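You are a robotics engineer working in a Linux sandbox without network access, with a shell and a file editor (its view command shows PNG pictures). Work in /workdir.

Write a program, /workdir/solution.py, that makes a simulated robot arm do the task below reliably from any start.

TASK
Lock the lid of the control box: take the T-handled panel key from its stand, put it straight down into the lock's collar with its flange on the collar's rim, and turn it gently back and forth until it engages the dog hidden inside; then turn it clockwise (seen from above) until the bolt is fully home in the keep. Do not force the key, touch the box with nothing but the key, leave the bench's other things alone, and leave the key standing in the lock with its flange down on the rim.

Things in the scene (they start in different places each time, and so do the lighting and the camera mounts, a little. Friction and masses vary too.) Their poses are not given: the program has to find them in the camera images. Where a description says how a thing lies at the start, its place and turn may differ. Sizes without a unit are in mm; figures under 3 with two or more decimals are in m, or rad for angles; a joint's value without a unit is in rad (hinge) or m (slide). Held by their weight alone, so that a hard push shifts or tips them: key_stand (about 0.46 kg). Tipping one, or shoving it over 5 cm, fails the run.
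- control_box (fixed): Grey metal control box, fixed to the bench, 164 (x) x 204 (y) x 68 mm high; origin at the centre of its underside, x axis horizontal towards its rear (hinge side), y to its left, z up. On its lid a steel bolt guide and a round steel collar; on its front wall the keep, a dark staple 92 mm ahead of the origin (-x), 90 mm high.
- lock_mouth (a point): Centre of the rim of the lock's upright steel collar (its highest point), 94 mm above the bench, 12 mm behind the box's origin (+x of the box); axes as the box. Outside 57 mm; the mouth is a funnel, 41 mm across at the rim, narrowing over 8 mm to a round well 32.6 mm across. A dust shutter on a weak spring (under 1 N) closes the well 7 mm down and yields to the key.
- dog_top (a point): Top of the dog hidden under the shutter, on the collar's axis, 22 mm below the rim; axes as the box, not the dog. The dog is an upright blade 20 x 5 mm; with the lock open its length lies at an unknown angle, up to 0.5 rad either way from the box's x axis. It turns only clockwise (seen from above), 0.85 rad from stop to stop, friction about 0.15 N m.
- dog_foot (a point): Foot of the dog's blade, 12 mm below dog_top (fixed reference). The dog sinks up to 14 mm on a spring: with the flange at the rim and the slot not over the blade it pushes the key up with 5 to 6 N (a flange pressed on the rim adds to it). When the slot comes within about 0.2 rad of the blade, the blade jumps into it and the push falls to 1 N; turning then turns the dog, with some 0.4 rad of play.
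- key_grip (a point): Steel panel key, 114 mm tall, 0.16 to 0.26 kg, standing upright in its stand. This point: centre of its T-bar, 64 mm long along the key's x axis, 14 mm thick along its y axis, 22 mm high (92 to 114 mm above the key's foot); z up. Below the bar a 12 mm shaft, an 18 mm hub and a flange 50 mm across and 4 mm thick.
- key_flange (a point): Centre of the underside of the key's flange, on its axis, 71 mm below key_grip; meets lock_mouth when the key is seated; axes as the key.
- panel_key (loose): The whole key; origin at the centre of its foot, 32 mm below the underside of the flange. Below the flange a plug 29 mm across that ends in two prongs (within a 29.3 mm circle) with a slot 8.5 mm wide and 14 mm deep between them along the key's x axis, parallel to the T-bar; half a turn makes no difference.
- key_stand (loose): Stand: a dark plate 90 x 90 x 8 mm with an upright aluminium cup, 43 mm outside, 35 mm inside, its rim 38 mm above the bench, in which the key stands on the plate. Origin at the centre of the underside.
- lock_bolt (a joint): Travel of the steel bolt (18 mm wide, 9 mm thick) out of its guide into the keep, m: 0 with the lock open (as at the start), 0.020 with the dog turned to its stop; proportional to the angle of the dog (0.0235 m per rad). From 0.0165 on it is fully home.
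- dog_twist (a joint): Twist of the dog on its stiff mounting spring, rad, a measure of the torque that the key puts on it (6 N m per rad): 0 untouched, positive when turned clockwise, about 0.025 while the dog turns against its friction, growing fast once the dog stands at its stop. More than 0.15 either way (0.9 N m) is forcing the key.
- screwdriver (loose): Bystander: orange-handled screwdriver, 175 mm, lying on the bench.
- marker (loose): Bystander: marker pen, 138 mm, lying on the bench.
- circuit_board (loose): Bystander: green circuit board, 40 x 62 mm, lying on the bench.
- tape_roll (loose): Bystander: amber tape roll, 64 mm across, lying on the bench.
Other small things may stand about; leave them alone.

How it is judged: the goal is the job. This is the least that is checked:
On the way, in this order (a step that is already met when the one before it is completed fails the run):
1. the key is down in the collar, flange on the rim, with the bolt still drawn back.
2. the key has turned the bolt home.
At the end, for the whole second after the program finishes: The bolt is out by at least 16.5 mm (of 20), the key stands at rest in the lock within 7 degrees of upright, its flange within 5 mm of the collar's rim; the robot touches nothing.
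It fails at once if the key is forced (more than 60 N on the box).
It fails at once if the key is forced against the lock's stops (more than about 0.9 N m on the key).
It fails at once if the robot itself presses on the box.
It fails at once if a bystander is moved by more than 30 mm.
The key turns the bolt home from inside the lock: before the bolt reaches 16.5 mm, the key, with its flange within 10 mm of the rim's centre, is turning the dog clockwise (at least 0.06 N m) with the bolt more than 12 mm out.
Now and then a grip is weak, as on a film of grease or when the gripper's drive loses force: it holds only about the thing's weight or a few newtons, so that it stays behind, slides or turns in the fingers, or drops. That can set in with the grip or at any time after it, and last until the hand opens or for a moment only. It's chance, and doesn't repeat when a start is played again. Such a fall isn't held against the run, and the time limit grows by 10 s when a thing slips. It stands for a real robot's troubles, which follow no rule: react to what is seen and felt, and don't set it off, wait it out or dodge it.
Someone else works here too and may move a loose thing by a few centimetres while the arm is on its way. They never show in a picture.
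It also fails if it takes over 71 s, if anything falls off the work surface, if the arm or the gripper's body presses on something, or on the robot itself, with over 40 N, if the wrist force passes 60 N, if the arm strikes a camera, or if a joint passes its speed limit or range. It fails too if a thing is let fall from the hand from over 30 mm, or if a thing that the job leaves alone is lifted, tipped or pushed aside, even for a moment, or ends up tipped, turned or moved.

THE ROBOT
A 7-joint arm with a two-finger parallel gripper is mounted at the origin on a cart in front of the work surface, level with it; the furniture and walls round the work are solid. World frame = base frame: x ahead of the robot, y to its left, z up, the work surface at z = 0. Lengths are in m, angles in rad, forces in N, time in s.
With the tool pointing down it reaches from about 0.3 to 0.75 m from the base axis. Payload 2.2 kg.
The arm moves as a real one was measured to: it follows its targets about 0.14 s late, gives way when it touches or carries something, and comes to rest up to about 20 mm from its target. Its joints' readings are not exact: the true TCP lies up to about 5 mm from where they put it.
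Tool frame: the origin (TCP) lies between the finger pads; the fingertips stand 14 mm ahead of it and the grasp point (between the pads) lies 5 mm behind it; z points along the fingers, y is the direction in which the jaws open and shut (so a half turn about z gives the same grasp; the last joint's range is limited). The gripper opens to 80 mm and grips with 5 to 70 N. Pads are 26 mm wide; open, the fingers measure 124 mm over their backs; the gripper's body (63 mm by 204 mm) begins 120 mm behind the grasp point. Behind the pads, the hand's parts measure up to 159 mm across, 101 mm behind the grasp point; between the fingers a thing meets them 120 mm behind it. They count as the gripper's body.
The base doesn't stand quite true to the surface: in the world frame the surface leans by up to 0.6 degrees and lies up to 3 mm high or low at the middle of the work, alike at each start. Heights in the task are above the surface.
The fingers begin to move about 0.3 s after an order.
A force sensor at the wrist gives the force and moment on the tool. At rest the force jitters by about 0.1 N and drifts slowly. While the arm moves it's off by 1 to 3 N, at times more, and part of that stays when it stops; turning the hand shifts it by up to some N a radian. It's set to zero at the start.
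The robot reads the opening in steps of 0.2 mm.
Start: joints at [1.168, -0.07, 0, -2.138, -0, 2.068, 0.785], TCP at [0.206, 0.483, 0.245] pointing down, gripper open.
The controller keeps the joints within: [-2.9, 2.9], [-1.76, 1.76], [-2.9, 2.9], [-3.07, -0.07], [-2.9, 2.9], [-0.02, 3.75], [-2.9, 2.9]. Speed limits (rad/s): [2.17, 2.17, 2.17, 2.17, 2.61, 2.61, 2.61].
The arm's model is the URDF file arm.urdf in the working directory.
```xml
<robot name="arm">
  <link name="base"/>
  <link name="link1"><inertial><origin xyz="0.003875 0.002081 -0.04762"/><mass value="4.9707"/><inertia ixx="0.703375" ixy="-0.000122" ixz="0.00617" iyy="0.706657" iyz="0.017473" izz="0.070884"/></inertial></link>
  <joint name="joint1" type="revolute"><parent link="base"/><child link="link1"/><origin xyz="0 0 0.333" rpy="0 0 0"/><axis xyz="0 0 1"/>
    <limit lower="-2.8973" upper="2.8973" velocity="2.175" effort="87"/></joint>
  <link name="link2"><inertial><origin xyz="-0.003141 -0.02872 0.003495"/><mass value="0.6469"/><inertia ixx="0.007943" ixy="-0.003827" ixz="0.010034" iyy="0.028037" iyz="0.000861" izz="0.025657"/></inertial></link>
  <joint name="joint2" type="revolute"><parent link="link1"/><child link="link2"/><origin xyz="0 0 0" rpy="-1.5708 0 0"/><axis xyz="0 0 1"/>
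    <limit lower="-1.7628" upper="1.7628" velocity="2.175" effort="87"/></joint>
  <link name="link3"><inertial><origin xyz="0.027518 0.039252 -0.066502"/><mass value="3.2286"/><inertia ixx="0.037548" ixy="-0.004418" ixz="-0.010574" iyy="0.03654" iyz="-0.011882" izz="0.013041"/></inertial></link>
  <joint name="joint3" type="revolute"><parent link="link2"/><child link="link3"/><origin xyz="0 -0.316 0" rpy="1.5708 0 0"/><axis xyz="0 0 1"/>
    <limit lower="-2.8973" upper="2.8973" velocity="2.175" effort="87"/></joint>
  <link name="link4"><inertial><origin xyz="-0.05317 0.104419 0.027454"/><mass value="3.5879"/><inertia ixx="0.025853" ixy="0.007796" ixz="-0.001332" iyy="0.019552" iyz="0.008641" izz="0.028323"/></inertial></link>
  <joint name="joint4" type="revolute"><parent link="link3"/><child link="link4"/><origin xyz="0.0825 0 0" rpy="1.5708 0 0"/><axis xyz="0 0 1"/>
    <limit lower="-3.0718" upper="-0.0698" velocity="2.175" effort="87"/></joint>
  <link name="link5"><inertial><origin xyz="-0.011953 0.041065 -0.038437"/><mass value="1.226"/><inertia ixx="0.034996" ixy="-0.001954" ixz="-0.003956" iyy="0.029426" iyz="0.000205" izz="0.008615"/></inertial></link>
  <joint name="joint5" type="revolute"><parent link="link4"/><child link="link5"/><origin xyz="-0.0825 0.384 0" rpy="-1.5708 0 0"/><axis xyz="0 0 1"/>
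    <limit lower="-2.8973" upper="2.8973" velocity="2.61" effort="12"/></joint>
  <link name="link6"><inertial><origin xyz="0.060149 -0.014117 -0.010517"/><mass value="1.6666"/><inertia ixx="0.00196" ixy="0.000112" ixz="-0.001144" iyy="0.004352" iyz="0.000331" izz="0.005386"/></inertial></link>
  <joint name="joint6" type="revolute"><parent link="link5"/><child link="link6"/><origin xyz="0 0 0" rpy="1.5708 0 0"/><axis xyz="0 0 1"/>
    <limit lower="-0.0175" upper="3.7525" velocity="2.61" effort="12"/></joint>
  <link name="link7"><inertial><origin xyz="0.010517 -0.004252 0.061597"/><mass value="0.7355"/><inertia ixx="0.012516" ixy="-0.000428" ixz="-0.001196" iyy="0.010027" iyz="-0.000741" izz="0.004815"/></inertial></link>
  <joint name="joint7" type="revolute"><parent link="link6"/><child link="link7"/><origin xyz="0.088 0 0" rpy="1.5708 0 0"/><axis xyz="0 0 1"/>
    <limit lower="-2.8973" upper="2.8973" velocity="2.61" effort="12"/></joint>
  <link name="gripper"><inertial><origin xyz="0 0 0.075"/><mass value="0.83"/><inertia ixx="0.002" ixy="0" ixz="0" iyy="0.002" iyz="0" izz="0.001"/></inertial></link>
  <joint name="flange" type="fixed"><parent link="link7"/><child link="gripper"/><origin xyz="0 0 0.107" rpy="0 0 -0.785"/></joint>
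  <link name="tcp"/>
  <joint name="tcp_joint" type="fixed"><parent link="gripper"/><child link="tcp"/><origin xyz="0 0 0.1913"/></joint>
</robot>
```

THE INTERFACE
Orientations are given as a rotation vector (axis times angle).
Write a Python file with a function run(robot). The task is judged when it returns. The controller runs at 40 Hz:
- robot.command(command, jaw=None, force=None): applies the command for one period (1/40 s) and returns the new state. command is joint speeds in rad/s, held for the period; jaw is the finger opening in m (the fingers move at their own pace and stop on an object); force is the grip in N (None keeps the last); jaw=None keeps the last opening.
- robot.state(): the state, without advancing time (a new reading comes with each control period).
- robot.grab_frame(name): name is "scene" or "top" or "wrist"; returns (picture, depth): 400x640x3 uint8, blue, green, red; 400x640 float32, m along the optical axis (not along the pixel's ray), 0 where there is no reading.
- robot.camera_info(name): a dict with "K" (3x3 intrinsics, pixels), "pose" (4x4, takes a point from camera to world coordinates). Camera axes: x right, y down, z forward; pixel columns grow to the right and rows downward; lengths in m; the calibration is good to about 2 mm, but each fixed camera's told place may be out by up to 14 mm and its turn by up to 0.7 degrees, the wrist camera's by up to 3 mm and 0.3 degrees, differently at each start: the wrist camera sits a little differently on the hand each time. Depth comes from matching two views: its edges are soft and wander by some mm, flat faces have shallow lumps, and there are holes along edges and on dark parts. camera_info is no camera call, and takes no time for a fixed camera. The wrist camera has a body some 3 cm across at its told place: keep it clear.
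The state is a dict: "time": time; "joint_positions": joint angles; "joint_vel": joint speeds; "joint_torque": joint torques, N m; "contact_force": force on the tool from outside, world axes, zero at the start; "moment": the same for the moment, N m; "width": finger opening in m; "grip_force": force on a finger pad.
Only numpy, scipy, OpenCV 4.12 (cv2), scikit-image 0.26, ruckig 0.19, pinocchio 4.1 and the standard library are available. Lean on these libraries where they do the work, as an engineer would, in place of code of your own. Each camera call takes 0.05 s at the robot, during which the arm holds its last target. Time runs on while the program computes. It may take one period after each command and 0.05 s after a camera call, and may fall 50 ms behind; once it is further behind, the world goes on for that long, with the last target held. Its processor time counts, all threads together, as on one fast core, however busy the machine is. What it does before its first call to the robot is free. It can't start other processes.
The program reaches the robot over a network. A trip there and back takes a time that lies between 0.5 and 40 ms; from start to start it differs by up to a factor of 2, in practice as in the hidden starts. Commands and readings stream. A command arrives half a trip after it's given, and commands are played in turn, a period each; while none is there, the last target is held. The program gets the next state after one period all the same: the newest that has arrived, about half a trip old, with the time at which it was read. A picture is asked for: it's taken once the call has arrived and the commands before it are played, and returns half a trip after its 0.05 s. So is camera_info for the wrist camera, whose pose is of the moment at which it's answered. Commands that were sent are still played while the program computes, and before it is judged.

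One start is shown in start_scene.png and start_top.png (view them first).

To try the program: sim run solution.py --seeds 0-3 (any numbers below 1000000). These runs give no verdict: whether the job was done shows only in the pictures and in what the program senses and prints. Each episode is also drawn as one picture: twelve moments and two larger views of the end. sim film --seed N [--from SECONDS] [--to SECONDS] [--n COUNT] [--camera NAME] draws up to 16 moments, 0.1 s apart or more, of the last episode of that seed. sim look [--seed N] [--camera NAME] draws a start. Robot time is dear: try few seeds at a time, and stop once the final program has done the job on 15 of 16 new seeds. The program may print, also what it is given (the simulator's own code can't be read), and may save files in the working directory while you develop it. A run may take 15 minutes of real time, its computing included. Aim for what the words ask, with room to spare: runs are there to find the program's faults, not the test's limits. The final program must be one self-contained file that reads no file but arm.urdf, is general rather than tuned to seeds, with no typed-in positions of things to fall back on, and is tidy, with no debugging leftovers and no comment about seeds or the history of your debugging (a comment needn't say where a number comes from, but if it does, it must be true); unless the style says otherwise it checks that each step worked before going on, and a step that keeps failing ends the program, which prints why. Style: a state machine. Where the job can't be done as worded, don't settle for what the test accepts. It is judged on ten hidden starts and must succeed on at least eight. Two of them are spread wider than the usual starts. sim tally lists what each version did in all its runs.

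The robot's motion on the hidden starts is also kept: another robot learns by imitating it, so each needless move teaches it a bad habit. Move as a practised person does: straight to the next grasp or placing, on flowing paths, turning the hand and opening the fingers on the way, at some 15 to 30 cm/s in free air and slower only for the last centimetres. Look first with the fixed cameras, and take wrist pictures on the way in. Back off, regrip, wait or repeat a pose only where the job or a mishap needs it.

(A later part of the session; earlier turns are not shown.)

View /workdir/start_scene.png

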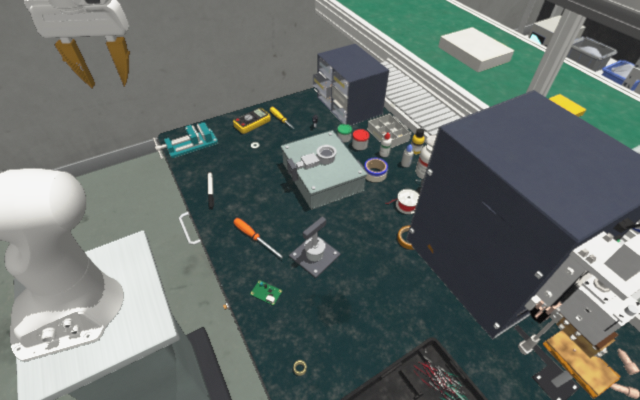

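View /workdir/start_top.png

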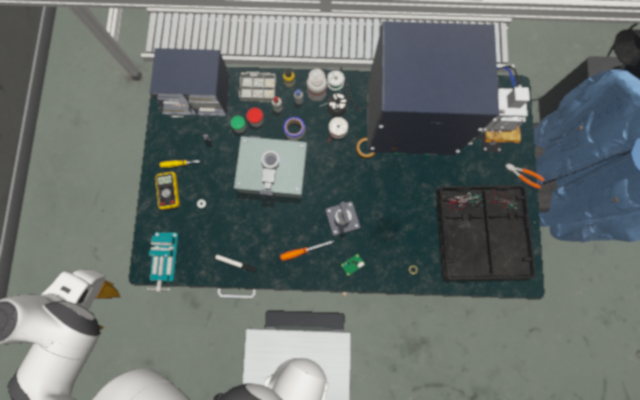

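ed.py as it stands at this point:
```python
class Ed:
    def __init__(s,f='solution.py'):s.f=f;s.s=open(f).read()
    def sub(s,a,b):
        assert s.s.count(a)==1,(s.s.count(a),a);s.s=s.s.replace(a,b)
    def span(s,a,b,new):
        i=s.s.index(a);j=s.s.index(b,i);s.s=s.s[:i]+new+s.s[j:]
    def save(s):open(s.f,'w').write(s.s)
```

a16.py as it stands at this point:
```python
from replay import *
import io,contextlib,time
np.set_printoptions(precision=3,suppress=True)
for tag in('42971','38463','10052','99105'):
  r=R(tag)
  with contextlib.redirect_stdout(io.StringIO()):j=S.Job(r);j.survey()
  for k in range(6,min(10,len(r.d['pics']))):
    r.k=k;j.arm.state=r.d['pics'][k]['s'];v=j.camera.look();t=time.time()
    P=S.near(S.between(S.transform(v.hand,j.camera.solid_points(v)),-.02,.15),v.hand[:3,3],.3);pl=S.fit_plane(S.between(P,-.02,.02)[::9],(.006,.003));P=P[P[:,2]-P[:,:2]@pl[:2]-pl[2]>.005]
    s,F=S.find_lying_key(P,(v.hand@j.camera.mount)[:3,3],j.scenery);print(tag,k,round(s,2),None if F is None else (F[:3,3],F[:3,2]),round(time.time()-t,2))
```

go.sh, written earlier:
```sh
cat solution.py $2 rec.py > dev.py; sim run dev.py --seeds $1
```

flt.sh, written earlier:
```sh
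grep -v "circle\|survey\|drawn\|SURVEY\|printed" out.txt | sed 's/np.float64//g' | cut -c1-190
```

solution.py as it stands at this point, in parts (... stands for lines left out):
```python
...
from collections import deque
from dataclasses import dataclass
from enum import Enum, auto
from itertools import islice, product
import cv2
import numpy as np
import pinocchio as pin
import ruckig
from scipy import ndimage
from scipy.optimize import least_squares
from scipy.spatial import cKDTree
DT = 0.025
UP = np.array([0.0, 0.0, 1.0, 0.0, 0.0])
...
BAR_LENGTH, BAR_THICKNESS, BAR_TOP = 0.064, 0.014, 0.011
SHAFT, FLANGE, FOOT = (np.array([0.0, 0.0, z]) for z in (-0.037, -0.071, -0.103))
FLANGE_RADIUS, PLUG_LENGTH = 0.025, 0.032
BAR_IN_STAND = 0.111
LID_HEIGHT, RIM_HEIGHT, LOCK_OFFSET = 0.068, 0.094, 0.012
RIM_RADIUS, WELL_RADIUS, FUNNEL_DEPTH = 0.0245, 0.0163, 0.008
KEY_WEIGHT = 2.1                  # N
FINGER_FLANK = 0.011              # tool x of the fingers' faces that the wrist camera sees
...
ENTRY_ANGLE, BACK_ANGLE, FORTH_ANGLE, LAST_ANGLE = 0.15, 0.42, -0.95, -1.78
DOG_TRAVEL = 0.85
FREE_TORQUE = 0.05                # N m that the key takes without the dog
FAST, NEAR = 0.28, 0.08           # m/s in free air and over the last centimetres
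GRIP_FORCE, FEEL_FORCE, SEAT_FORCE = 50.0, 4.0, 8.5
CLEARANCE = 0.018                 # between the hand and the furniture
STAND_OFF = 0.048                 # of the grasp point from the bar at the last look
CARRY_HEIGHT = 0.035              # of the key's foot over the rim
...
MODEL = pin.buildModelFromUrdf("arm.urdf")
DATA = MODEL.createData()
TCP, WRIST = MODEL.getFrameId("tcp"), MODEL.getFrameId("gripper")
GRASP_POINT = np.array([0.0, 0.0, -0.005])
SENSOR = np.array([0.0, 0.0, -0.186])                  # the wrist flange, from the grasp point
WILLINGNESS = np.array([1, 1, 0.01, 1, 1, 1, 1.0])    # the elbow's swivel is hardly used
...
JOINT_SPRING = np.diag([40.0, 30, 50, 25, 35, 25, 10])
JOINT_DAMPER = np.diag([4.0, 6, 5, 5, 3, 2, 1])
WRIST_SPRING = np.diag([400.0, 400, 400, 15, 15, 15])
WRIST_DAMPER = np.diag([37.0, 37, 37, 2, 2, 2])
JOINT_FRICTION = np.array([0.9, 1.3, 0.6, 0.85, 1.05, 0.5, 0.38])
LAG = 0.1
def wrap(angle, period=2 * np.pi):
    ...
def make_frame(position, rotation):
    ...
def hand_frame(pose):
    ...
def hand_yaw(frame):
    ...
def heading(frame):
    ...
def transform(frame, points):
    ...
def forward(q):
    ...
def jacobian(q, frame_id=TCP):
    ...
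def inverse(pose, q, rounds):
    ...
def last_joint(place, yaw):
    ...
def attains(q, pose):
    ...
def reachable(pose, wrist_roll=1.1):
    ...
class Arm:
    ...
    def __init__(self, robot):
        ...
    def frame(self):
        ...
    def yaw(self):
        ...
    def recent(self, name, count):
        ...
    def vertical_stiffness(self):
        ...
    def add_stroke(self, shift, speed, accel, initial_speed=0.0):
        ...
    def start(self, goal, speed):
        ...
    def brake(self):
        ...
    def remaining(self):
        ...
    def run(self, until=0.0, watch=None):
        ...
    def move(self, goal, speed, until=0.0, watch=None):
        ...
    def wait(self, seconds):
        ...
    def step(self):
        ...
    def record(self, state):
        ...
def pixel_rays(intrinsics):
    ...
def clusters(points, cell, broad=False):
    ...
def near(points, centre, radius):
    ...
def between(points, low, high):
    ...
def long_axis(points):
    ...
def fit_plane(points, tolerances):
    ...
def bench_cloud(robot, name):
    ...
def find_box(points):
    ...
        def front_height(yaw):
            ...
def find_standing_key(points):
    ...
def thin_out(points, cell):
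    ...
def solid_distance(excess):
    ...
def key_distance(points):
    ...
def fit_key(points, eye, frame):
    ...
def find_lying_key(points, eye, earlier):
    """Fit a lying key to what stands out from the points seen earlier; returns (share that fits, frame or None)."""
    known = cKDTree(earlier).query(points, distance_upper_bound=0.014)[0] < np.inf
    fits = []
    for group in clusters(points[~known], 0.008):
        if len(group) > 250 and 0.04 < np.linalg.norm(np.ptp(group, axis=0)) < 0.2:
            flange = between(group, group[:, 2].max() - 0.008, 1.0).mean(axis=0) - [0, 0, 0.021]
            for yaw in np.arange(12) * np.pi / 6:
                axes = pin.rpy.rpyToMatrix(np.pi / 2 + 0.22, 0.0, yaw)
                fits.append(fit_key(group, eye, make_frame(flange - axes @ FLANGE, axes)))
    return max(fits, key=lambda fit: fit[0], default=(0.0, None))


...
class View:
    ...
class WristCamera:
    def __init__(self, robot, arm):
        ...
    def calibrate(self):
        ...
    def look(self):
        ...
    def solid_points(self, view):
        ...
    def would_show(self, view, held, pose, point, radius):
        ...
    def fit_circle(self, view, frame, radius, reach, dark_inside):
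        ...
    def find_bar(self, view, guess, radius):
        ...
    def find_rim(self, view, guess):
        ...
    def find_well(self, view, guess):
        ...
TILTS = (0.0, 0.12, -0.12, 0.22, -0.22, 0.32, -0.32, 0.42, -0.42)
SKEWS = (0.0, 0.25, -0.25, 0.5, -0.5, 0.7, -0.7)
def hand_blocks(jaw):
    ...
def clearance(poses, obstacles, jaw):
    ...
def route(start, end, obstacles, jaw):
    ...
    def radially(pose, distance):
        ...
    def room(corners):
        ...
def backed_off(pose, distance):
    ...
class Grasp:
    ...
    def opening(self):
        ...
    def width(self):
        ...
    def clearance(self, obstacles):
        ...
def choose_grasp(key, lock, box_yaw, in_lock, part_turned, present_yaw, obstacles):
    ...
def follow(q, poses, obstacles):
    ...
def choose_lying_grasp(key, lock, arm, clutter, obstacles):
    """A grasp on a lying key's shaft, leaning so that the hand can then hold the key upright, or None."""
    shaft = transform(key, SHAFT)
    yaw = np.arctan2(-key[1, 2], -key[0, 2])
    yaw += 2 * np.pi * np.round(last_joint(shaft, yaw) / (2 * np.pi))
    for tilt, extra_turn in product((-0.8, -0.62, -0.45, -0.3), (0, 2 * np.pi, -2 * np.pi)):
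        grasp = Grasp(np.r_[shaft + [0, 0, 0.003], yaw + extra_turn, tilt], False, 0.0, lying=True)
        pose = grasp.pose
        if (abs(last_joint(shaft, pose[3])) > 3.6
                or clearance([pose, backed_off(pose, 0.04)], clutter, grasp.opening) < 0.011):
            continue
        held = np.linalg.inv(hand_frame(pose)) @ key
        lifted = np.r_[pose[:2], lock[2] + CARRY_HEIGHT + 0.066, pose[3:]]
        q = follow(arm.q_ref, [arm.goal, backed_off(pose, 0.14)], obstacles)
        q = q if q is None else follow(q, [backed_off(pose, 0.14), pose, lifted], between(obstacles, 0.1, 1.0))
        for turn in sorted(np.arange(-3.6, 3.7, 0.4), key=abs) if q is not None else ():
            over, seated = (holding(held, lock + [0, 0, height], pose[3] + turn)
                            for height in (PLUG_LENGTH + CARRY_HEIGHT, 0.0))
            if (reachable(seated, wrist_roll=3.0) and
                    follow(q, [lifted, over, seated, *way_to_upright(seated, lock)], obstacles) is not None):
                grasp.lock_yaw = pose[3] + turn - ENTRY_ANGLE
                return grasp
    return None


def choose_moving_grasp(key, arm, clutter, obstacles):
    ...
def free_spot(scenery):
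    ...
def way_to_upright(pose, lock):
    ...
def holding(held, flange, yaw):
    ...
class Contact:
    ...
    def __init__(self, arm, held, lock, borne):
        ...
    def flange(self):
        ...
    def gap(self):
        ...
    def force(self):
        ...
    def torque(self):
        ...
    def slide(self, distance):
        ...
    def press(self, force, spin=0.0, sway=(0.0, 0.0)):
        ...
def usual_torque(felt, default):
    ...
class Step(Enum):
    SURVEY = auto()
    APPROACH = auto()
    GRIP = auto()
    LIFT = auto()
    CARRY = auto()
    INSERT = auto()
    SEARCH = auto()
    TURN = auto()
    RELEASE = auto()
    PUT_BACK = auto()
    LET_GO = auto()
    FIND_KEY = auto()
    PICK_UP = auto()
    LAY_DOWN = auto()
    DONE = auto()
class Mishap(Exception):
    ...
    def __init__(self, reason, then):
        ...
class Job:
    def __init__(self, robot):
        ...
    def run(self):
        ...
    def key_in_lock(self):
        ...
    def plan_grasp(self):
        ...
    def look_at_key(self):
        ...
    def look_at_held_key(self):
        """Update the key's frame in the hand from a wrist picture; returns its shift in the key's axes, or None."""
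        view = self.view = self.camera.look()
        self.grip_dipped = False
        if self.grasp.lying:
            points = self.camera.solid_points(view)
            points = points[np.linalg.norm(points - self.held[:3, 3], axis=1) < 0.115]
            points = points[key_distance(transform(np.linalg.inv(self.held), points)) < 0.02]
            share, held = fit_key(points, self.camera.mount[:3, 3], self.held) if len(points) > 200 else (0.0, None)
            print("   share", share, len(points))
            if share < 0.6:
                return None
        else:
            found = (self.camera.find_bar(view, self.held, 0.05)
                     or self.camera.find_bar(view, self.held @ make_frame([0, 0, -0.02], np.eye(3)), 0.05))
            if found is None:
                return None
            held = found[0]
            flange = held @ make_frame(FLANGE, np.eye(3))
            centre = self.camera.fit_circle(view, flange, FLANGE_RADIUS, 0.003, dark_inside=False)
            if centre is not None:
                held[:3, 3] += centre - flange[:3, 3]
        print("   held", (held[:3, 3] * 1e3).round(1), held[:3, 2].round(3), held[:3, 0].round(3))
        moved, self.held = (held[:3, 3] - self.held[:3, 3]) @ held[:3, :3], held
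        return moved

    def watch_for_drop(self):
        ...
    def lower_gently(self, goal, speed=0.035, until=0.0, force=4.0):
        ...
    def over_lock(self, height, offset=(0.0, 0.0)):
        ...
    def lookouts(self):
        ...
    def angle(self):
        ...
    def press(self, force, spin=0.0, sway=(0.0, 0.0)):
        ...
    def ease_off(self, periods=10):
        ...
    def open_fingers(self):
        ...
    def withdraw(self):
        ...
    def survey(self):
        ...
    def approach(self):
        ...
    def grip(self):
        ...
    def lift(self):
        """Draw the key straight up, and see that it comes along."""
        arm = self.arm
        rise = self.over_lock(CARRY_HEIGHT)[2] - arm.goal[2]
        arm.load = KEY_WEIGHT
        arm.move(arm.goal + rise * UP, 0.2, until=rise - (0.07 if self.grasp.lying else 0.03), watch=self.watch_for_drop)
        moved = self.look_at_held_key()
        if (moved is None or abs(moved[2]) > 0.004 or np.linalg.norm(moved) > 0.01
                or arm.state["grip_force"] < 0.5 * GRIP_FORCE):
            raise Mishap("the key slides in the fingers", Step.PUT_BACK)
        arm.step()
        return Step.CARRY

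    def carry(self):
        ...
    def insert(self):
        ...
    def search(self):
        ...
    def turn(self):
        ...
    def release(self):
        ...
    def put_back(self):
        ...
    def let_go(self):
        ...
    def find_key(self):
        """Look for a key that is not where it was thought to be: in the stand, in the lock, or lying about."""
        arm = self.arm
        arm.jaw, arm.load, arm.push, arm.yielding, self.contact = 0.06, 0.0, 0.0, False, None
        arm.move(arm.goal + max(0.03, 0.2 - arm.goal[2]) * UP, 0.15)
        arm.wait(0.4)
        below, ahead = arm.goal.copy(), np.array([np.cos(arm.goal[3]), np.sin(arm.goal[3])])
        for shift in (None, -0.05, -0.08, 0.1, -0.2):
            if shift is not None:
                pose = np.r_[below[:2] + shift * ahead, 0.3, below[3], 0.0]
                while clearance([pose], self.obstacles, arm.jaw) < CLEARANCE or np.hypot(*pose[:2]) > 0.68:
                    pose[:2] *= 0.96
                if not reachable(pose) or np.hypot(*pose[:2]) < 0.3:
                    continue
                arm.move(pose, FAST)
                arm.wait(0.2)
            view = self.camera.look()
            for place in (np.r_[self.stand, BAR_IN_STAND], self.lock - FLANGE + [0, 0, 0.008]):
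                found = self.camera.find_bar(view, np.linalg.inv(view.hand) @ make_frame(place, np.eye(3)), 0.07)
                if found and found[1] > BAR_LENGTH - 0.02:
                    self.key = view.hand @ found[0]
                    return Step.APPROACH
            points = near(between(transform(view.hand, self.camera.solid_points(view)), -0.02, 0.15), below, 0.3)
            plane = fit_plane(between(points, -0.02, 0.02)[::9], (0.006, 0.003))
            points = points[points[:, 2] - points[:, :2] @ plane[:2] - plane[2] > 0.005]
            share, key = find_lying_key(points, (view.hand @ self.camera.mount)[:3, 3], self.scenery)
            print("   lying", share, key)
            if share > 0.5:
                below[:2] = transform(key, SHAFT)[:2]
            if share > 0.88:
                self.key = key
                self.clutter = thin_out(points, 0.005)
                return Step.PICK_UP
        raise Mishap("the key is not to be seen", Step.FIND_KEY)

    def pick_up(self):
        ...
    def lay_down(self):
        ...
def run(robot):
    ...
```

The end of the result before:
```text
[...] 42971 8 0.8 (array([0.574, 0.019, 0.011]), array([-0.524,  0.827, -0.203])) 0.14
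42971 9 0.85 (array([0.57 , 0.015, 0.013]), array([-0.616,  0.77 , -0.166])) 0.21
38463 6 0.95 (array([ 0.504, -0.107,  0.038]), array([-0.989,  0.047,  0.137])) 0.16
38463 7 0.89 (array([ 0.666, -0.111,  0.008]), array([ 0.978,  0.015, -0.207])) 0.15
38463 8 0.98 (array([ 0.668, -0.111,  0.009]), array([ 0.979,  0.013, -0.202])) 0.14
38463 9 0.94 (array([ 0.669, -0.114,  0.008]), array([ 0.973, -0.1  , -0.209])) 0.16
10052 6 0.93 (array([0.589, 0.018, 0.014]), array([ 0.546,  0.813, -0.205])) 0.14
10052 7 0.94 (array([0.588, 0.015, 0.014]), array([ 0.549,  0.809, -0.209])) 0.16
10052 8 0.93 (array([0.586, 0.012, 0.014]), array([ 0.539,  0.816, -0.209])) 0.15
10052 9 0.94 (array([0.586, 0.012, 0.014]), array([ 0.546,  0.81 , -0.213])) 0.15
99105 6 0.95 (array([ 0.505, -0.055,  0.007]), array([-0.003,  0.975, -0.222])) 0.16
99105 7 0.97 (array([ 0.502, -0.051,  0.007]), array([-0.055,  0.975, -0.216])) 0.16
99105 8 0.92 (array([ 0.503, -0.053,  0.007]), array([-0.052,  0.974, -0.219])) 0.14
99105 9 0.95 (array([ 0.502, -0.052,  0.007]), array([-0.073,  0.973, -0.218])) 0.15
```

```bash
cd /workdir; python3 - <<'E'
from ed import Ed
e=Ed()
e.sub('''                fits.append(fit_key(group, eye, make_frame(flange - axes @ FLANGE, axes)))
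''','''                share, frame = fit_key(group, eye, make_frame(flange - axes @ FLANGE, axes))
                whole = np.ptp(np.percentile(group @ frame[:3, 2], (2, 98))) > 0.095
                fits.append((share if whole else 0.7 * share, frame))
''')
e.sub("share > 0.88","share > 0.78")
e.save()
E
python3 a16.py | cut -c1-90 | head -8; sh go.sh 1,12,10,13 drop.py > out.txt; sh flt.sh | grep -v "^     \[\|^       key"
```

```text
42971 6 0.64 (array([0.557, 0.033, 0.01 ]), array([-0.489,  0.849, -0.199])) 0.17
42971 7 0.6 (array([0.565, 0.027, 0.01 ]), array([-0.511,  0.833, -0.21 ])) 0.13
42971 8 0.56 (array([0.574, 0.019, 0.011]), array([-0.524,  0.827, -0.203])) 0.13
42971 9 0.6 (array([0.57 , 0.015, 0.013]), array([-0.616,  0.77 , -0.166])) 0.21
38463 6 0.67 (array([ 0.504, -0.107,  0.038]), array([-0.989,  0.047,  0.137])) 0.16
38463 7 0.89 (array([ 0.666, -0.111,  0.008]), array([ 0.978,  0.015, -0.207])) 0.13
38463 8 0.98 (array([ 0.668, -0.111,  0.009]), array([ 0.979,  0.013, -0.202])) 0.13
38463 9 0.94 (array([ 0.669, -0.114,  0.008]), array([ 0.973, -0.1  , -0.209])) 0.15
seed 1: ran (19.96 s, 0.25 s of it while the program computed)
  peaks (forces smoothed over 0.04 s; joint_speed as a share of its limit): {'wrist_N': 6.05, 'joint_speed': 0.73}
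      0.2 s  APPROACH
       grasp Grasp(pose=array([ 0.47782369, -0.31398834,  0.111     ,  0.31916591,  0.        ]), by_ends=False, skew=0.0, lock_yaw=(0.5162470195405937), room=(1.0), lying=False)
      4.4 s  GRIP
      5.2 s  LIFT
       held [ 0.4 -0.2 -1.4] [ 0.004  0.    -1.   ] [-1.    -0.006 -0.004]
      5.6 s  CARRY
       lookout [ 0.007 -0.045] []
      6.7 s  CARRY failed: the key has slipped out of the fingers
      6.7 s  FIND_KEY
       lying 0.9737704918032787 [[-0.99823582 -0.03065486 -0.05084807  0.50577955]
      7.7 s  PICK_UP
       grasp Grasp(pose=array([ 0.50766093, -0.09428704,  0.01774879, -1.5186412 , -0.3       ]), by_ends=False, skew=0.0, lock_yaw=(-1.6686412002821946), room=0.0, lying=True)
     11.4 s  GRIP
     12.1 s  LIFT
       share 0.9861111111111112 3237
       held [-40.6   0.7  -0.8] [-0.996  0.008 -0.088] [ 0.016  0.995 -0.101]
     12.7 s  CARRY
       lookout [-0.03  -0.005] []
       share 0.9798488664987406 3169
       held [-40.4   0.8  -0.9] [-0.996  0.013 -0.088] [ 0.024  0.991 -0.131]
       lookout [-0.045 -0.006] []
       share 0.9921875 3070
       held [-40.8   1.1  -0.9] [-0.996  0.016 -0.088] [ 0.024  0.995 -0.1  ]
       lookout [ 0.06  -0.001] []
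       share 0.9846938775510204 3129
       held [-39.7   0.9  -1. ] [-0.996  0.017 -0.09 ] [ 0.03   0.988 -0.154]
     16.2 s  CARRY failed: the collar is not to be seen
     16.2 s  CARRY
       lookout [ 0.03  -0.002] []
       share 0.9845360824742269 3099
       held [-39.9   1.3  -0.9] [-0.996  0.015 -0.088] [ 0.028  0.989 -0.142]
       lookout [ 0.08  -0.001] []
       share 0.9899244332493703 3169
       held [-40.2   0.7  -1. ] [-0.996  0.007 -0.089] [ 0.023  0.982 -0.187]
     17.2 s  CARRY failed: the collar is not to be seen
     17.2 s  CARRY
       lookout [ 0.045 -0.002] []
       share 1.0 3146
       held [-41.4   1.2  -1.2] [-0.996  0.015 -0.09 ] [ 0.032  0.983 -0.182]
       lookout [-0.059 -0.007] []
       share 0.994413407821229 3222
       held [-41.7   1.2  -1.3] [-0.996  0.016 -0.091] [ 0.033  0.982 -0.186]
     18.5 s  CARRY failed: the collar is not to be seen
    Giving up: CARRY keeps failing (the collar is not to be seen).
    log 99105
seed 12: ran (76.43 s, 1.65 s of it while the program computed)
  peaks (forces smoothed over 0.04 s; joint_speed as a share of its limit): {'wrist_N': 15.55, 'joint_speed': 0.73}
      0.2 s  APPROACH
       grasp Grasp(pose=array([ 0.48225799, -0.10734409,  0.111     ,  1.46321888,  0.        ]), by_ends=False, skew=0.0, lock_yaw=(2.7572157505604844), room=(1.0), lying=False)
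      3.8 s  GRIP
      4.5 s  LIFT
       held [ 0.2 -0.4 -0.4] [ 0.015 -0.001 -1.   ] [1.    0.002 0.015]
      5.0 s  CARRY
       lookout [ 0.012 -0.043] []
      6.0 s  CARRY failed: the key has slipped out of the fingers
      6.0 s  FIND_KEY
       lying 0.6516447368421052 [[-0.83410178  0.08158943  0.5455432   0.58855163]
       lying 0.6450511945392492 [[-0.83524695  0.08798913  0.5427895   0.58855748]
       lying 0.629757785467128 [[-0.83086004  0.07783869  0.55101065  0.58759622]
       lying 0.859504132231405 [[-0.8598865   0.07805448  0.50448261  0.58511167]
     10.9 s  PICK_UP
       grasp Grasp(pose=array([ 0.56644582, -0.01218653,  0.02461096,  1.02799589,  0.        ]), by_ends=False, skew=0.0, lock_yaw=0.0, room=0.0, lying=True)
     14.2 s  GRIP
     14.9 s  LAY_DOWN
     15.3 s  LAY_DOWN failed: the key has slipped out of the fingers
     15.3 s  FIND_KEY
       lying 0.6633608815426997 [[-0.86084329  0.06083874  0.50522022  0.58488266]
       lying 0.9306569343065694 [[-0.84366349  0.06265414  0.53320388  0.58841257]
     18.2 s  PICK_UP
       grasp Grasp(pose=array([ 0.56868402, -0.01380318,  0.0245321 ,  0.99506139,  0.        ]), by_ends=False, skew=0.0, lock_yaw=0.0, room=0.0, lying=True)
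     21.0 s  GRIP
     21.7 s  LAY_DOWN
     26.3 s  LET_GO
     27.5 s  FIND_KEY
       lying 0.9645569620253165 [[ 0.7789527  -0.14981446 -0.60892391  0.52863608]
     29.1 s  PICK_UP
       grasp Grasp(pose=array([ 0.55116626, -0.24051221,  0.02505178,  0.89912091, -0.62      ]), by_ends=False, skew=0.0, lock_yaw=(1.5491209093275098), room=0.0, lying=True)
     34.8 s  GRIP
     35.5 s  LIFT
       share 0.9885057471264368 2433
       held [-43.2   4.1 -15.9] [-0.907  0.053 -0.418] [ 0.177  0.948 -0.265]
     36.1 s  LIFT failed: the key slides in the fingers
     36.1 s  PUT_BACK
       share 0.9949748743718593 2386
       held [-42.9   4.6 -16.4] [-0.904  0.06  -0.424] [ 0.252  0.875 -0.413]
     37.4 s  LET_GO
     38.5 s  FIND_KEY
       lying 0.9470899470899471 [[ 0.76095156 -0.14418945 -0.63258369  0.5243842 ]
     40.2 s  PICK_UP
       grasp Grasp(pose=array([ 0.5477898 , -0.24382304,  0.02358489,  0.86916887, -0.8       ]), by_ends=False, skew=0.0, lock_yaw=(1.5191688683837246), room=0.0, lying=True)
     42.9 s  GRIP
     43.6 s  LIFT
       share 0.9857142857142858 2097
       held [-37.3   1.5 -20.6] [-0.823  0.025 -0.568] [ 0.089  0.992 -0.085]
     44.2 s  LIFT failed: the key slides in the fingers
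     44.2 s  PUT_BACK
       share 0.9886363636363636 2111
       held [-37.3   4.4 -21.9] [-0.816  0.063 -0.575] [ 0.243  0.94  -0.241]
     45.4 s  LET_GO
     46.6 s  FIND_KEY
       lying 0.9880239520958084 [[ 0.73051201 -0.15115309 -0.66596167  0.51777254]
     48.3 s  PICK_UP
       grasp Grasp(pose=array([ 0.54241312, -0.24729524,  0.02196767,  0.82433925, -0.8       ]), by_ends=False, skew=0.0, lock_yaw=(1.4743392546479783), room=0.0, lying=True)
     51.0 s  GRIP
     51.6 s  LIFT
       share 0.9812834224598931 2240
       held [-32.6   0.9 -17.6] [-0.824  0.015 -0.567] [ 0.075  0.994 -0.084]
     52.3 s  CARRY
       lookout [-0.014 -0.023] []
       share 0.9839142091152815 2236
       held [-32.3   1.  -17.8] [-0.823  0.019 -0.567] [ 0.129  0.98  -0.153]
       rim [0.59514963 0.15551899 0.09520549] well [0.59514963 0.15351899 0.09520549]
     55.4 s  INSERT
       caught 0.0105 [-0.0005  0.0001  0.0105]
       share 0.5040871934604905 4037
       caught 0.009 [0.0006 0.002  0.009 ]
       share 0.5915119363395226 4141
       freed 1.3 0.0063 [ 0.0014 -0.0004  0.0063]
       caught 0.0055 [ 0.0014 -0.0003  0.0055]
       share 0.5733695652173914 4047
       caught 0.0035 [0.0002 0.0023 0.0035]
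       share 0.6397849462365591 4458
       held [-26.2  -8.2 -13.7] [-0.874 -0.084 -0.479] [-0.07   0.996 -0.046]
       seated -0.0028 [ 0.0002  0.0016 -0.0028]
     59.3 s  LET_GO
     61.9 s  APPROACH
       grasp Grasp(pose=array([0.59514963, 0.15351899, 0.16920549, 3.18794989, 0.        ]), by_ends=False, skew=0.0, lock_yaw=(2.7572157505604844), room=(1.0), lying=False)
     63.8 s  GRIP
       held [-1.3 -0.6  0.1] [ 0.019 -0.002 -1.   ] [-1.    -0.009 -0.019]
     65.0 s  INSERT
     65.0 s  INSERT failed: the grip has gone weak
     65.0 s  LET_GO
     65.6 s  APPROACH
       grasp Grasp(pose=array([0.59514963, 0.15351899, 0.17503644, 3.19918939, 0.        ]), by_ends=False, skew=0.0, lock_yaw=(2.7572157505604844), room=(1.0), lying=False)
     66.7 s  GRIP
       held [-1.6 -0.9 -0.4] [ 0.021  0.003 -1.   ] [-1.    -0.007 -0.021]
     67.9 s  INSERT
       caught 0.0099 [ 0.0032 -0.0016  0.0099]
       held [-1.6 -1.3 -0.5] [ 0.02   0.003 -1.   ] [-1.    -0.017 -0.02 ]
       caught 0.0011 [0.0039 0.0008 0.0011]
       held [-0.2 -2.2 -0.5] [ 0.017  0.003 -1.   ] [-1.    -0.012 -0.017]
       seated 0.0008 [0.0039 0.0006 0.0008]
     69.2 s  SEARCH
       resists -1 -0.6797313637748625 0.13930749206537185 0.0302827825330267
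     71.4 s  TURN
       stop -1.6258283468736943 0.9460969830988317 0.34002422471060406 0.15547731791537842
     73.5 s  RELEASE
       final gap 0.0005764412269560898
    The bolt is home and the key stands in the lock.
    log 10052
seed 10: ran (51.79 s, 0.73 s of it while the program computed)
  peaks (forces smoothed over 0.04 s; joint_speed as a share of its limit): {'wrist_N': 12.78, 'joint_speed': 0.73}
      0.2 s  APPROACH
       grasp Grasp(pose=array([ 0.47556561, -0.07733365,  0.111     ,  0.73353549,  0.        ]), by_ends=False, skew=0.0, lock_yaw=(2.7230182987398592), room=(1.0), lying=False)
      3.7 s  GRIP
      4.5 s  LIFT
       held [ 0.4  0.2 -0.9] [ 0.005  0.    -1.   ] [-1.    -0.007 -0.005]
      4.9 s  CARRY
       lookout [ 0.011 -0.044] []
      5.9 s  CARRY failed: the key has slipped out of the fingers
      5.9 s  FIND_KEY
       lying 0.6684210526315789 [[-0.04450953  0.13794056 -0.98943989  0.50444025]
       lying 0.9727520435967303 [[ 6.52349598e-04  2.14563169e-01  9.76709896e-01  6.66198204e-01]
      8.4 s  PICK_UP
       grasp Grasp(pose=array([ 6.30059938e-01, -1.12838734e-01,  1.90135490e-02,  2.20811812e-04,
            0.00000000e+00]), by_ends=False, skew=0.0, lock_yaw=0.0, room=0.0, lying=True)
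     11.9 s  GRIP
     12.6 s  LAY_DOWN
     16.6 s  LET_GO
     17.8 s  FIND_KEY
       lying 0.9527777777777777 [[ 0.75421915 -0.15233091 -0.63870867  0.51419304]
     19.4 s  PICK_UP
       grasp Grasp(pose=array([ 0.53782526, -0.27219031,  0.02012361,  0.85768208, -0.62      ]), by_ends=False, skew=0.0, lock_yaw=(1.5076820794479269), room=0.0, lying=True)
     25.2 s  GRIP
     25.9 s  LIFT
       share 0.9813333333333333 2249
       held [-40.4   1.4 -14.1] [-0.912  0.018 -0.41 ] [ 0.086  0.985 -0.147]
     26.5 s  LIFT failed: the key slides in the fingers
     26.5 s  PUT_BACK
       share 0.9920212765957447 2251
       held [-40.    4.5 -15.2] [-0.906  0.058 -0.42 ] [ 0.203  0.928 -0.311]
     27.8 s  LET_GO
     28.9 s  FIND_KEY
       lying 0.9472140762463344 [[ 0.76230703 -0.13906744 -0.63209828  0.51471856]
     30.6 s  PICK_UP
       grasp Grasp(pose=array([ 0.5381062 , -0.27436842,  0.0190497 ,  0.86880858, -0.8       ]), by_ends=False, skew=0.0, lock_yaw=(1.5188085838211305), room=0.0, lying=True)
     33.3 s  GRIP
     34.0 s  LIFT
       share 0.9563953488372093 2059
       held [-34.6   4.3 -19.8] [-0.819  0.057 -0.571] [ 0.174  0.973 -0.152]
     34.6 s  CARRY
       lookout [ 0.002 -0.026] []
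       share 0.9925 1999
       held [-35.8   3.6 -21.2] [-0.819  0.045 -0.572] [ 0.254  0.922 -0.292]
       rim [0.58788116 0.10262159 0.09190612] well [0.58788116 0.10137159 0.09190612]
     37.7 s  INSERT
       caught 0.0042 [ 0.0011 -0.0002  0.0042]
       share 0.6482412060301508 3971
       held [-29.5  -8.7 -14.2] [-0.894 -0.093 -0.438] [ 0.054  0.948 -0.313]
       seated -0.0034 [ 0.0008 -0.0002 -0.0034]
     39.3 s  LET_GO
     42.0 s  APPROACH
       grasp Grasp(pose=array([0.58788116, 0.10137159, 0.16590612, 3.53189501, 0.        ]), by_ends=False, skew=0.0, lock_yaw=(2.7230182987398592), room=(1.0), lying=False)
     44.3 s  GRIP
       held [-0.3 -0.1 -0.3] [ 0.02  -0.001 -1.   ] [-1.    -0.009 -0.02 ]
     45.4 s  INSERT
       seated -0.0004 [ 0.0023  0.0009 -0.0004]
     45.9 s  SEARCH
       resists -1 0.3794989164412357 0.1592973676785407 0.06142145379974882
     46.8 s  TURN
       stop -0.5768615197893319 0.9563604362305675 0.4484062239954535 0.2653282365200904
     48.9 s  RELEASE
       final gap -0.0005268799068870594
    The bolt is home and the key stands in the lock.
    log 38463
seed 13: ran (31.13 s, 1.19 s of it while the program computed)
  peaks (forces smoothed over 0.04 s; joint_speed as a share of its limit): {'wrist_N': 3.45, 'joint_speed': 0.54}
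      0.2 s  APPROACH
       grasp Grasp(pose=array([ 0.6561442 , -0.07604057,  0.111     ,  0.31550743,  0.        ]), by_ends=False, skew=0.0, lock_yaw=(0.08358895338469613), room=(0.036077485082364545), lying=
      4.0 s  GRIP
      4.8 s  LIFT
       held [-1.  -0.  -0.8] [-0.001  0.    -1.   ] [-1.    -0.002  0.001]
      5.2 s  CARRY
       lookout [-0.011 -0.043] []
      6.2 s  CARRY failed: the key has slipped out of the fingers
      6.2 s  FIND_KEY
       lying 0.6430722891566265 [[-0.86832987 -0.08268809 -0.48904593  0.55654989]
       lying 0.5688963210702341 [[-0.80489156 -0.13356489 -0.57819547  0.54730532]
       lying 0.5561643835616438 [[-0.82664274 -0.22554419 -0.5155498   0.55541386]
       lying 0.630603448275862 [[-0.83042676 -0.1354362  -0.54041506  0.55138843]
       lying 0.0 None
     13.1 s  FIND_KEY failed: the key is not to be seen
     13.1 s  FIND_KEY
       lying 0.0 None
       lying 0.0 None
       lying 0.0 None
       lying 0.5913432835820894 [[-0.82758608 -0.23377519 -0.51034345  0.55575893]
       lying 0.0 None
     18.6 s  FIND_KEY failed: the key is not to be seen
     18.6 s  FIND_KEY
       lying 0.0 None
       lying 0.0 None
       lying 0.0 None
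       lying 0.5861963190184049 [[-0.88611382 -0.10725952 -0.45088546  0.5590489 ]
       lying 0.0 None
     24.1 s  FIND_KEY failed: the key is not to be seen
     24.1 s  FIND_KEY
       lying 0.0 None
       lying 0.0 None
       lying 0.0 None
       lying 0.6091445427728612 [[-0.88044674 -0.09064346 -0.46540016  0.5571991 ]
       lying 0.0 None
     29.7 s  FIND_KEY failed: the key is not to be seen
    Giving up: FIND_KEY keeps failing (the key is not to be seen).
    log 42971
4 run
```

```bash
cd /workdir; python3 - <<'E'
from ed import Ed
e=Ed()
e.sub("(2, 98))) > 0.095","(1, 99))) > 0.072")
e.sub("(-0.8, -0.62, -0.45, -0.3)","(-0.8, -0.6)")
e.sub("            if share < 0.6:\n","            if share < 0.85:\n")
e.sub('''        if (moved is None or abs(moved[2]) > 0.004 or np.linalg.norm(moved) > 0.01
                or arm.state["grip_force"] < 0.5 * GRIP_FORCE):
''','''        slack = 0.015 if self.grasp.lying else 0.004
        if moved is None or abs(moved[2]) > slack or arm.state["grip_force"] < 0.5 * GRIP_FORCE:
''')
e.save()
import pickle
for l in pickle.load(open('data/r10052.pkl','rb'))['log']:
    if 64.3<l['time']<65.3:print('%.2f %.4f %.1f'%(l['time'],l['width'],l['grip_force']),end=' | ')
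E
sh go.sh 1,13,17,18 drop.py > out.txt; sh flt.sh | grep -v "^     \[\|^       key\|held\|share"
```

```text
64.32 0.0348 0.0 | 64.34 0.0323 0.0 | 64.37 0.0297 0.0 | 64.39 0.0274 0.0 | 64.42 0.0249 0.0 | 64.44 0.0223 0.0 | 64.47 0.0198 0.0 | 64.49 0.0173 0.0 | 64.52 0.0148 0.5 | 64.54 0.0124 21.7 | 64.57 0.0111 50.1 | 64.59 0.0109 50.0 | 64.62 0.0109 50.0 | 64.69 0.0109 50.0 | 64.72 0.0109 50.0 | 64.74 0.0114 37.3 | 64.77 0.0126 15.6 | 64.79 0.0131 10.0 | 64.82 0.0133 8.6 | 64.84 0.0133 8.2 | 64.87 0.0133 8.0 | 64.89 0.0134 7.9 | 64.92 0.0134 7.9 | 64.94 0.0134 7.9 | 64.97 0.0134 7.9 | 64.99 0.0134 7.9 | 65.02 0.0134 7.9 | 65.04 0.0134 7.9 | 65.07 0.0134 7.9 | 65.09 0.0134 7.9 | 65.12 0.0134 7.9 | 65.14 0.0134 7.9 | 65.17 0.0134 7.9 | 65.19 0.0134 7.9 | 65.22 0.0134 7.9 | 65.24 0.0134 7.9 | 65.27 0.0134 7.9 | 65.29 0.0134 7.9 | seed 1: ran (24.7 s, 2.23 s of it while the program computed)
      0.2 s  APPROACH
       grasp Grasp(pose=array([ 0.47782369, -0.31398834,  0.111     ,  0.31916591,  0.        ]), by_ends=False, skew=0.0, lock_yaw=(0.5162470195405937), room=(1.0), lying=False)
      4.4 s  GRIP
      5.2 s  LIFT
      5.6 s  CARRY
       lookout [-0.016 -0.042] []
      6.6 s  CARRY failed: the key has slipped out of the fingers
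      6.6 s  FIND_KEY
       lying 0.5402684563758389 [[-0.99154045  0.1251367  -0.03447247  0.48897665]
       lying 0.5914728682170541 [[-0.9851894  -0.09165458 -0.14491817  0.48018951]
       lying 0.5386617100371747 [[-0.98061518 -0.08280626 -0.1775866   0.47605875]
       lying 0.6345794392523364 [[-0.98858808 -0.05895207 -0.13862996  0.4798345 ]
       lying 0.5818930041152263 [[ 0.93390464 -0.06771661  0.35105069  0.51862753]
     13.6 s  FIND_KEY failed: the key is not to be seen
     13.6 s  FIND_KEY
       lying 0.6470790378006873 [[ 0.2366702  -0.21092949  0.94841761  0.12606195]
     14.7 s  FIND_KEY failed: the key is not to be seen
     14.7 s  FIND_KEY
       lying 0.6051282051282051 [[-0.99445173  0.09362762  0.04795436  0.49350522]
       lying 0.5886363636363636 [[-0.98822276  0.10265759  0.11347775  0.50041378]
       lying 0.6085820895522388 [[-0.98475175 -0.05553865 -0.16486191  0.47786096]
       lying 0.6643518518518519 [[-0.99393982 -0.04531525 -0.10015071  0.48242349]
       lying 0.5992 [[ 0.99976776 -0.00732753 -0.02026639  0.48980806]
     22.0 s  FIND_KEY failed: the key is not to be seen
     22.0 s  FIND_KEY
       lying 0.6594594594594594 [[ 0.31718182 -0.16182928  0.93445544  0.12073617]
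     23.2 s  FIND_KEY failed: the key is not to be seen
    Giving up: FIND_KEY keeps failing (the key is not to be seen).
    log 99105
seed 13: ran (48.58 s, 0.38 s of it while the program computed)
      0.2 s  APPROACH
       grasp Grasp(pose=array([ 0.6561442 , -0.07604057,  0.111     ,  0.31550743,  0.        ]), by_ends=False, skew=0.0, lock_yaw=(0.08358895338469613), room=(0.036077485082364545), lying=
      3.9 s  GRIP
      4.7 s  LIFT
      5.1 s  CARRY
       lookout [-0.012 -0.043] []
      6.2 s  CARRY failed: the key has slipped out of the fingers
      6.2 s  FIND_KEY
       lying 0.8685897435897436 [[-0.8849187   0.08122588  0.45860796  0.66984473]
      7.2 s  PICK_UP
       grasp Grasp(pose=array([0.65287624, 0.02960855, 0.02128837, 1.08233578, 0.        ]), by_ends=False, skew=0.0, lock_yaw=0.0, room=0.0, lying=True)
     10.2 s  GRIP
     10.8 s  LAY_DOWN
     15.8 s  LET_GO
     16.9 s  FIND_KEY
       lying 0.9575070821529745 [[ 0.64132641 -0.16942228 -0.74832916  0.44647725]
     18.5 s  PICK_UP
       grasp Grasp(pose=array([ 0.47416543, -0.31681181,  0.02072501,  0.69948638, -0.6       ]), by_ends=False, skew=0.0, lock_yaw=(1.3494863766300425), room=0.0, lying=True)
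     24.2 s  GRIP
     24.9 s  LIFT
     25.5 s  CARRY
       lookout [-0.017 -0.022] []
       lookout [-0.03   0.006] []
       lookout [-0.044  0.008] []
       rim [0.55686242 0.17743555 0.09239164] well None
     29.5 s  INSERT
       caught 0.0269 [0.0007 0.0007 0.0269]
       freed 0.65 0.0249 [ 0.0001 -0.0024  0.0249]
       caught 0.013 [0.0008 0.0003 0.013 ]
       caught 0.0112 [-0.0003  0.0014  0.0112]
       caught 0.0072 [-0.001   0.0001  0.0072]
       caught 0.0042 [0.0001 0.0019 0.0042]
       seated 0.0034 [ 0.0012 -0.0012  0.0034]
     34.8 s  LET_GO
     37.6 s  APPROACH
       grasp Grasp(pose=array([0.55686242, 0.17743555, 0.16676465, 3.04074656, 0.        ]), by_ends=False, skew=0.0, lock_yaw=(3.2251816069744894), room=(1.0), lying=False)
     39.9 s  GRIP
     40.9 s  INSERT
       seated 0.0007 [-0.0015 -0.0037  0.0007]
     41.4 s  SEARCH
       resists 1 0.21071888905649017 0.1535174543203333 0.056296402974284655
       resists -1 -0.33130780064842513 0.11260509587697984 0.02538757284685291
     43.6 s  TURN
       stop -1.2729552410755247 0.9416474404270996 0.4551289442501382 0.2566936085887247
     45.7 s  RELEASE
       final gap 0.0003103264479187573
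    The bolt is home and the key stands in the lock.
    log 42971
seed 17: ran (44.23 s, 0.37 s of it while the program computed)
      0.2 s  APPROACH
       grasp Grasp(pose=array([ 0.55195237, -0.29594212,  0.111     , -0.58191815,  0.        ]), by_ends=False, skew=0.0, lock_yaw=(0.1700891329926344), room=(0.06576074641857249), lying=Fa
      4.5 s  GRIP
      5.3 s  LIFT
      5.7 s  CARRY
       lookout [-0.007 -0.044] []
      6.7 s  CARRY failed: the key has slipped out of the fingers
      6.7 s  FIND_KEY
       lying 0.9255952380952381 [[-0.99986836 -0.00229423  0.0160625   0.5602431 ]
      7.8 s  PICK_UP
       grasp Grasp(pose=array([ 0.55964879, -0.13764655,  0.02258241,  1.55430254,  0.        ]), by_ends=False, skew=0.0, lock_yaw=0.0, room=0.0, lying=True)
     11.0 s  GRIP
     11.7 s  LAY_DOWN
     16.8 s  LET_GO
     17.9 s  FIND_KEY
       lying 0.9076433121019108 [[ 0.97385617 -0.13626005  0.18176182  0.46261463]
     19.5 s  PICK_UP
       grasp Grasp(pose=array([ 0.45588945,  0.2282009 ,  0.02059035,  1.75768182, -0.6       ]), by_ends=False, skew=0.0, lock_yaw=(1.6076818160290196), room=0.0, lying=True)
     25.2 s  GRIP
     25.8 s  LIFT
     26.5 s  CARRY
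       lookout [-0.03  -0.002] []
       rim [0.54966671 0.02945053 0.09327994] well [0.55116671 0.02645053 0.09327994]
     29.6 s  INSERT
       seated 0.0029 [ 0.0008 -0.      0.0029]
     31.3 s  LET_GO
     34.1 s  APPROACH
       grasp Grasp(pose=array([0.55116671, 0.02645053, 0.16727994, 0.22150817, 0.        ]), by_ends=False, skew=0.0, lock_yaw=(0.17008913299263473), room=(1.0), lying=False)
     36.0 s  GRIP
     37.0 s  INSERT
       seated 0.0014 [ 0.0007 -0.0017  0.0014]
     37.4 s  SEARCH
       resists -1 -0.14357575475121992 0.176503610643489 0.0672925026231318
     39.3 s  TURN
       stop -1.0888572570983064 0.9452815023470864 0.4314900064495772 0.23436773548096151
     41.4 s  RELEASE
       final gap -4.5789242846747125e-05
    The bolt is home and the key stands in the lock.
    log 67442
seed 18: ran (33.17 s, 0.41 s of it while the program computed)
      0.2 s  APPROACH
       grasp Grasp(pose=array([ 0.55892772, -0.23334022,  0.111     ,  2.49070676,  0.        ]), by_ends=False, skew=0.0, lock_yaw=(2.9867846973201413), room=(0.08321404050452291), lying=Fa
      4.3 s  GRIP
      5.0 s  LIFT
      5.5 s  CARRY
       lookout [ 0.023 -0.039] []
      6.5 s  CARRY failed: the key has slipped out of the fingers
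      6.5 s  FIND_KEY
       lying 0.967828418230563 [[-0.93599821  0.08093049  0.34257497  0.62348857]
      7.5 s  PICK_UP
       grasp Grasp(pose=array([ 0.6108133 , -0.00850292,  0.02313443,  1.21237602,  0.        ]), by_ends=False, skew=0.0, lock_yaw=0.0, room=0.0, lying=True)
     10.9 s  GRIP
     11.6 s  LAY_DOWN
     16.2 s  LET_GO
     17.3 s  FIND_KEY
       lying 0.9619883040935673 [[ 9.40156289e-01 -7.01515345e-02 -3.33444020e-01  5.88291129e-01]
     18.9 s  PICK_UP
       grasp Grasp(pose=array([ 0.60062856, -0.03369633,  0.02315261,  1.22289228, -0.6       ]), by_ends=False, skew=0.0, lock_yaw=(1.4728922845361236), room=0.0, lying=True)
     24.6 s  GRIP
     25.3 s  LIFT
     25.9 s  CARRY
       lookout [ 0.002 -0.027] []
       lookout [ 0.027 -0.01 ] []
       lookout [ 0.04  -0.016] []
     29.1 s  CARRY failed: the collar is not to be seen
     29.1 s  CARRY
       lookout [ 0.027 -0.01 ] []
       lookout [ 0.002 -0.027] []
       lookout [ 0.054 -0.023] []
     30.4 s  CARRY failed: the collar is not to be seen
     30.4 s  CARRY
       lookout [ 0.027 -0.01 ] []
       lookout [ 0.002 -0.027] []
       lookout [-0.025 -0.012] []
     31.7 s  CARRY failed: the collar is not to be seen
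    Giving up: CARRY keeps failing (the collar is not to be seen).
    log 73725
4 run
```

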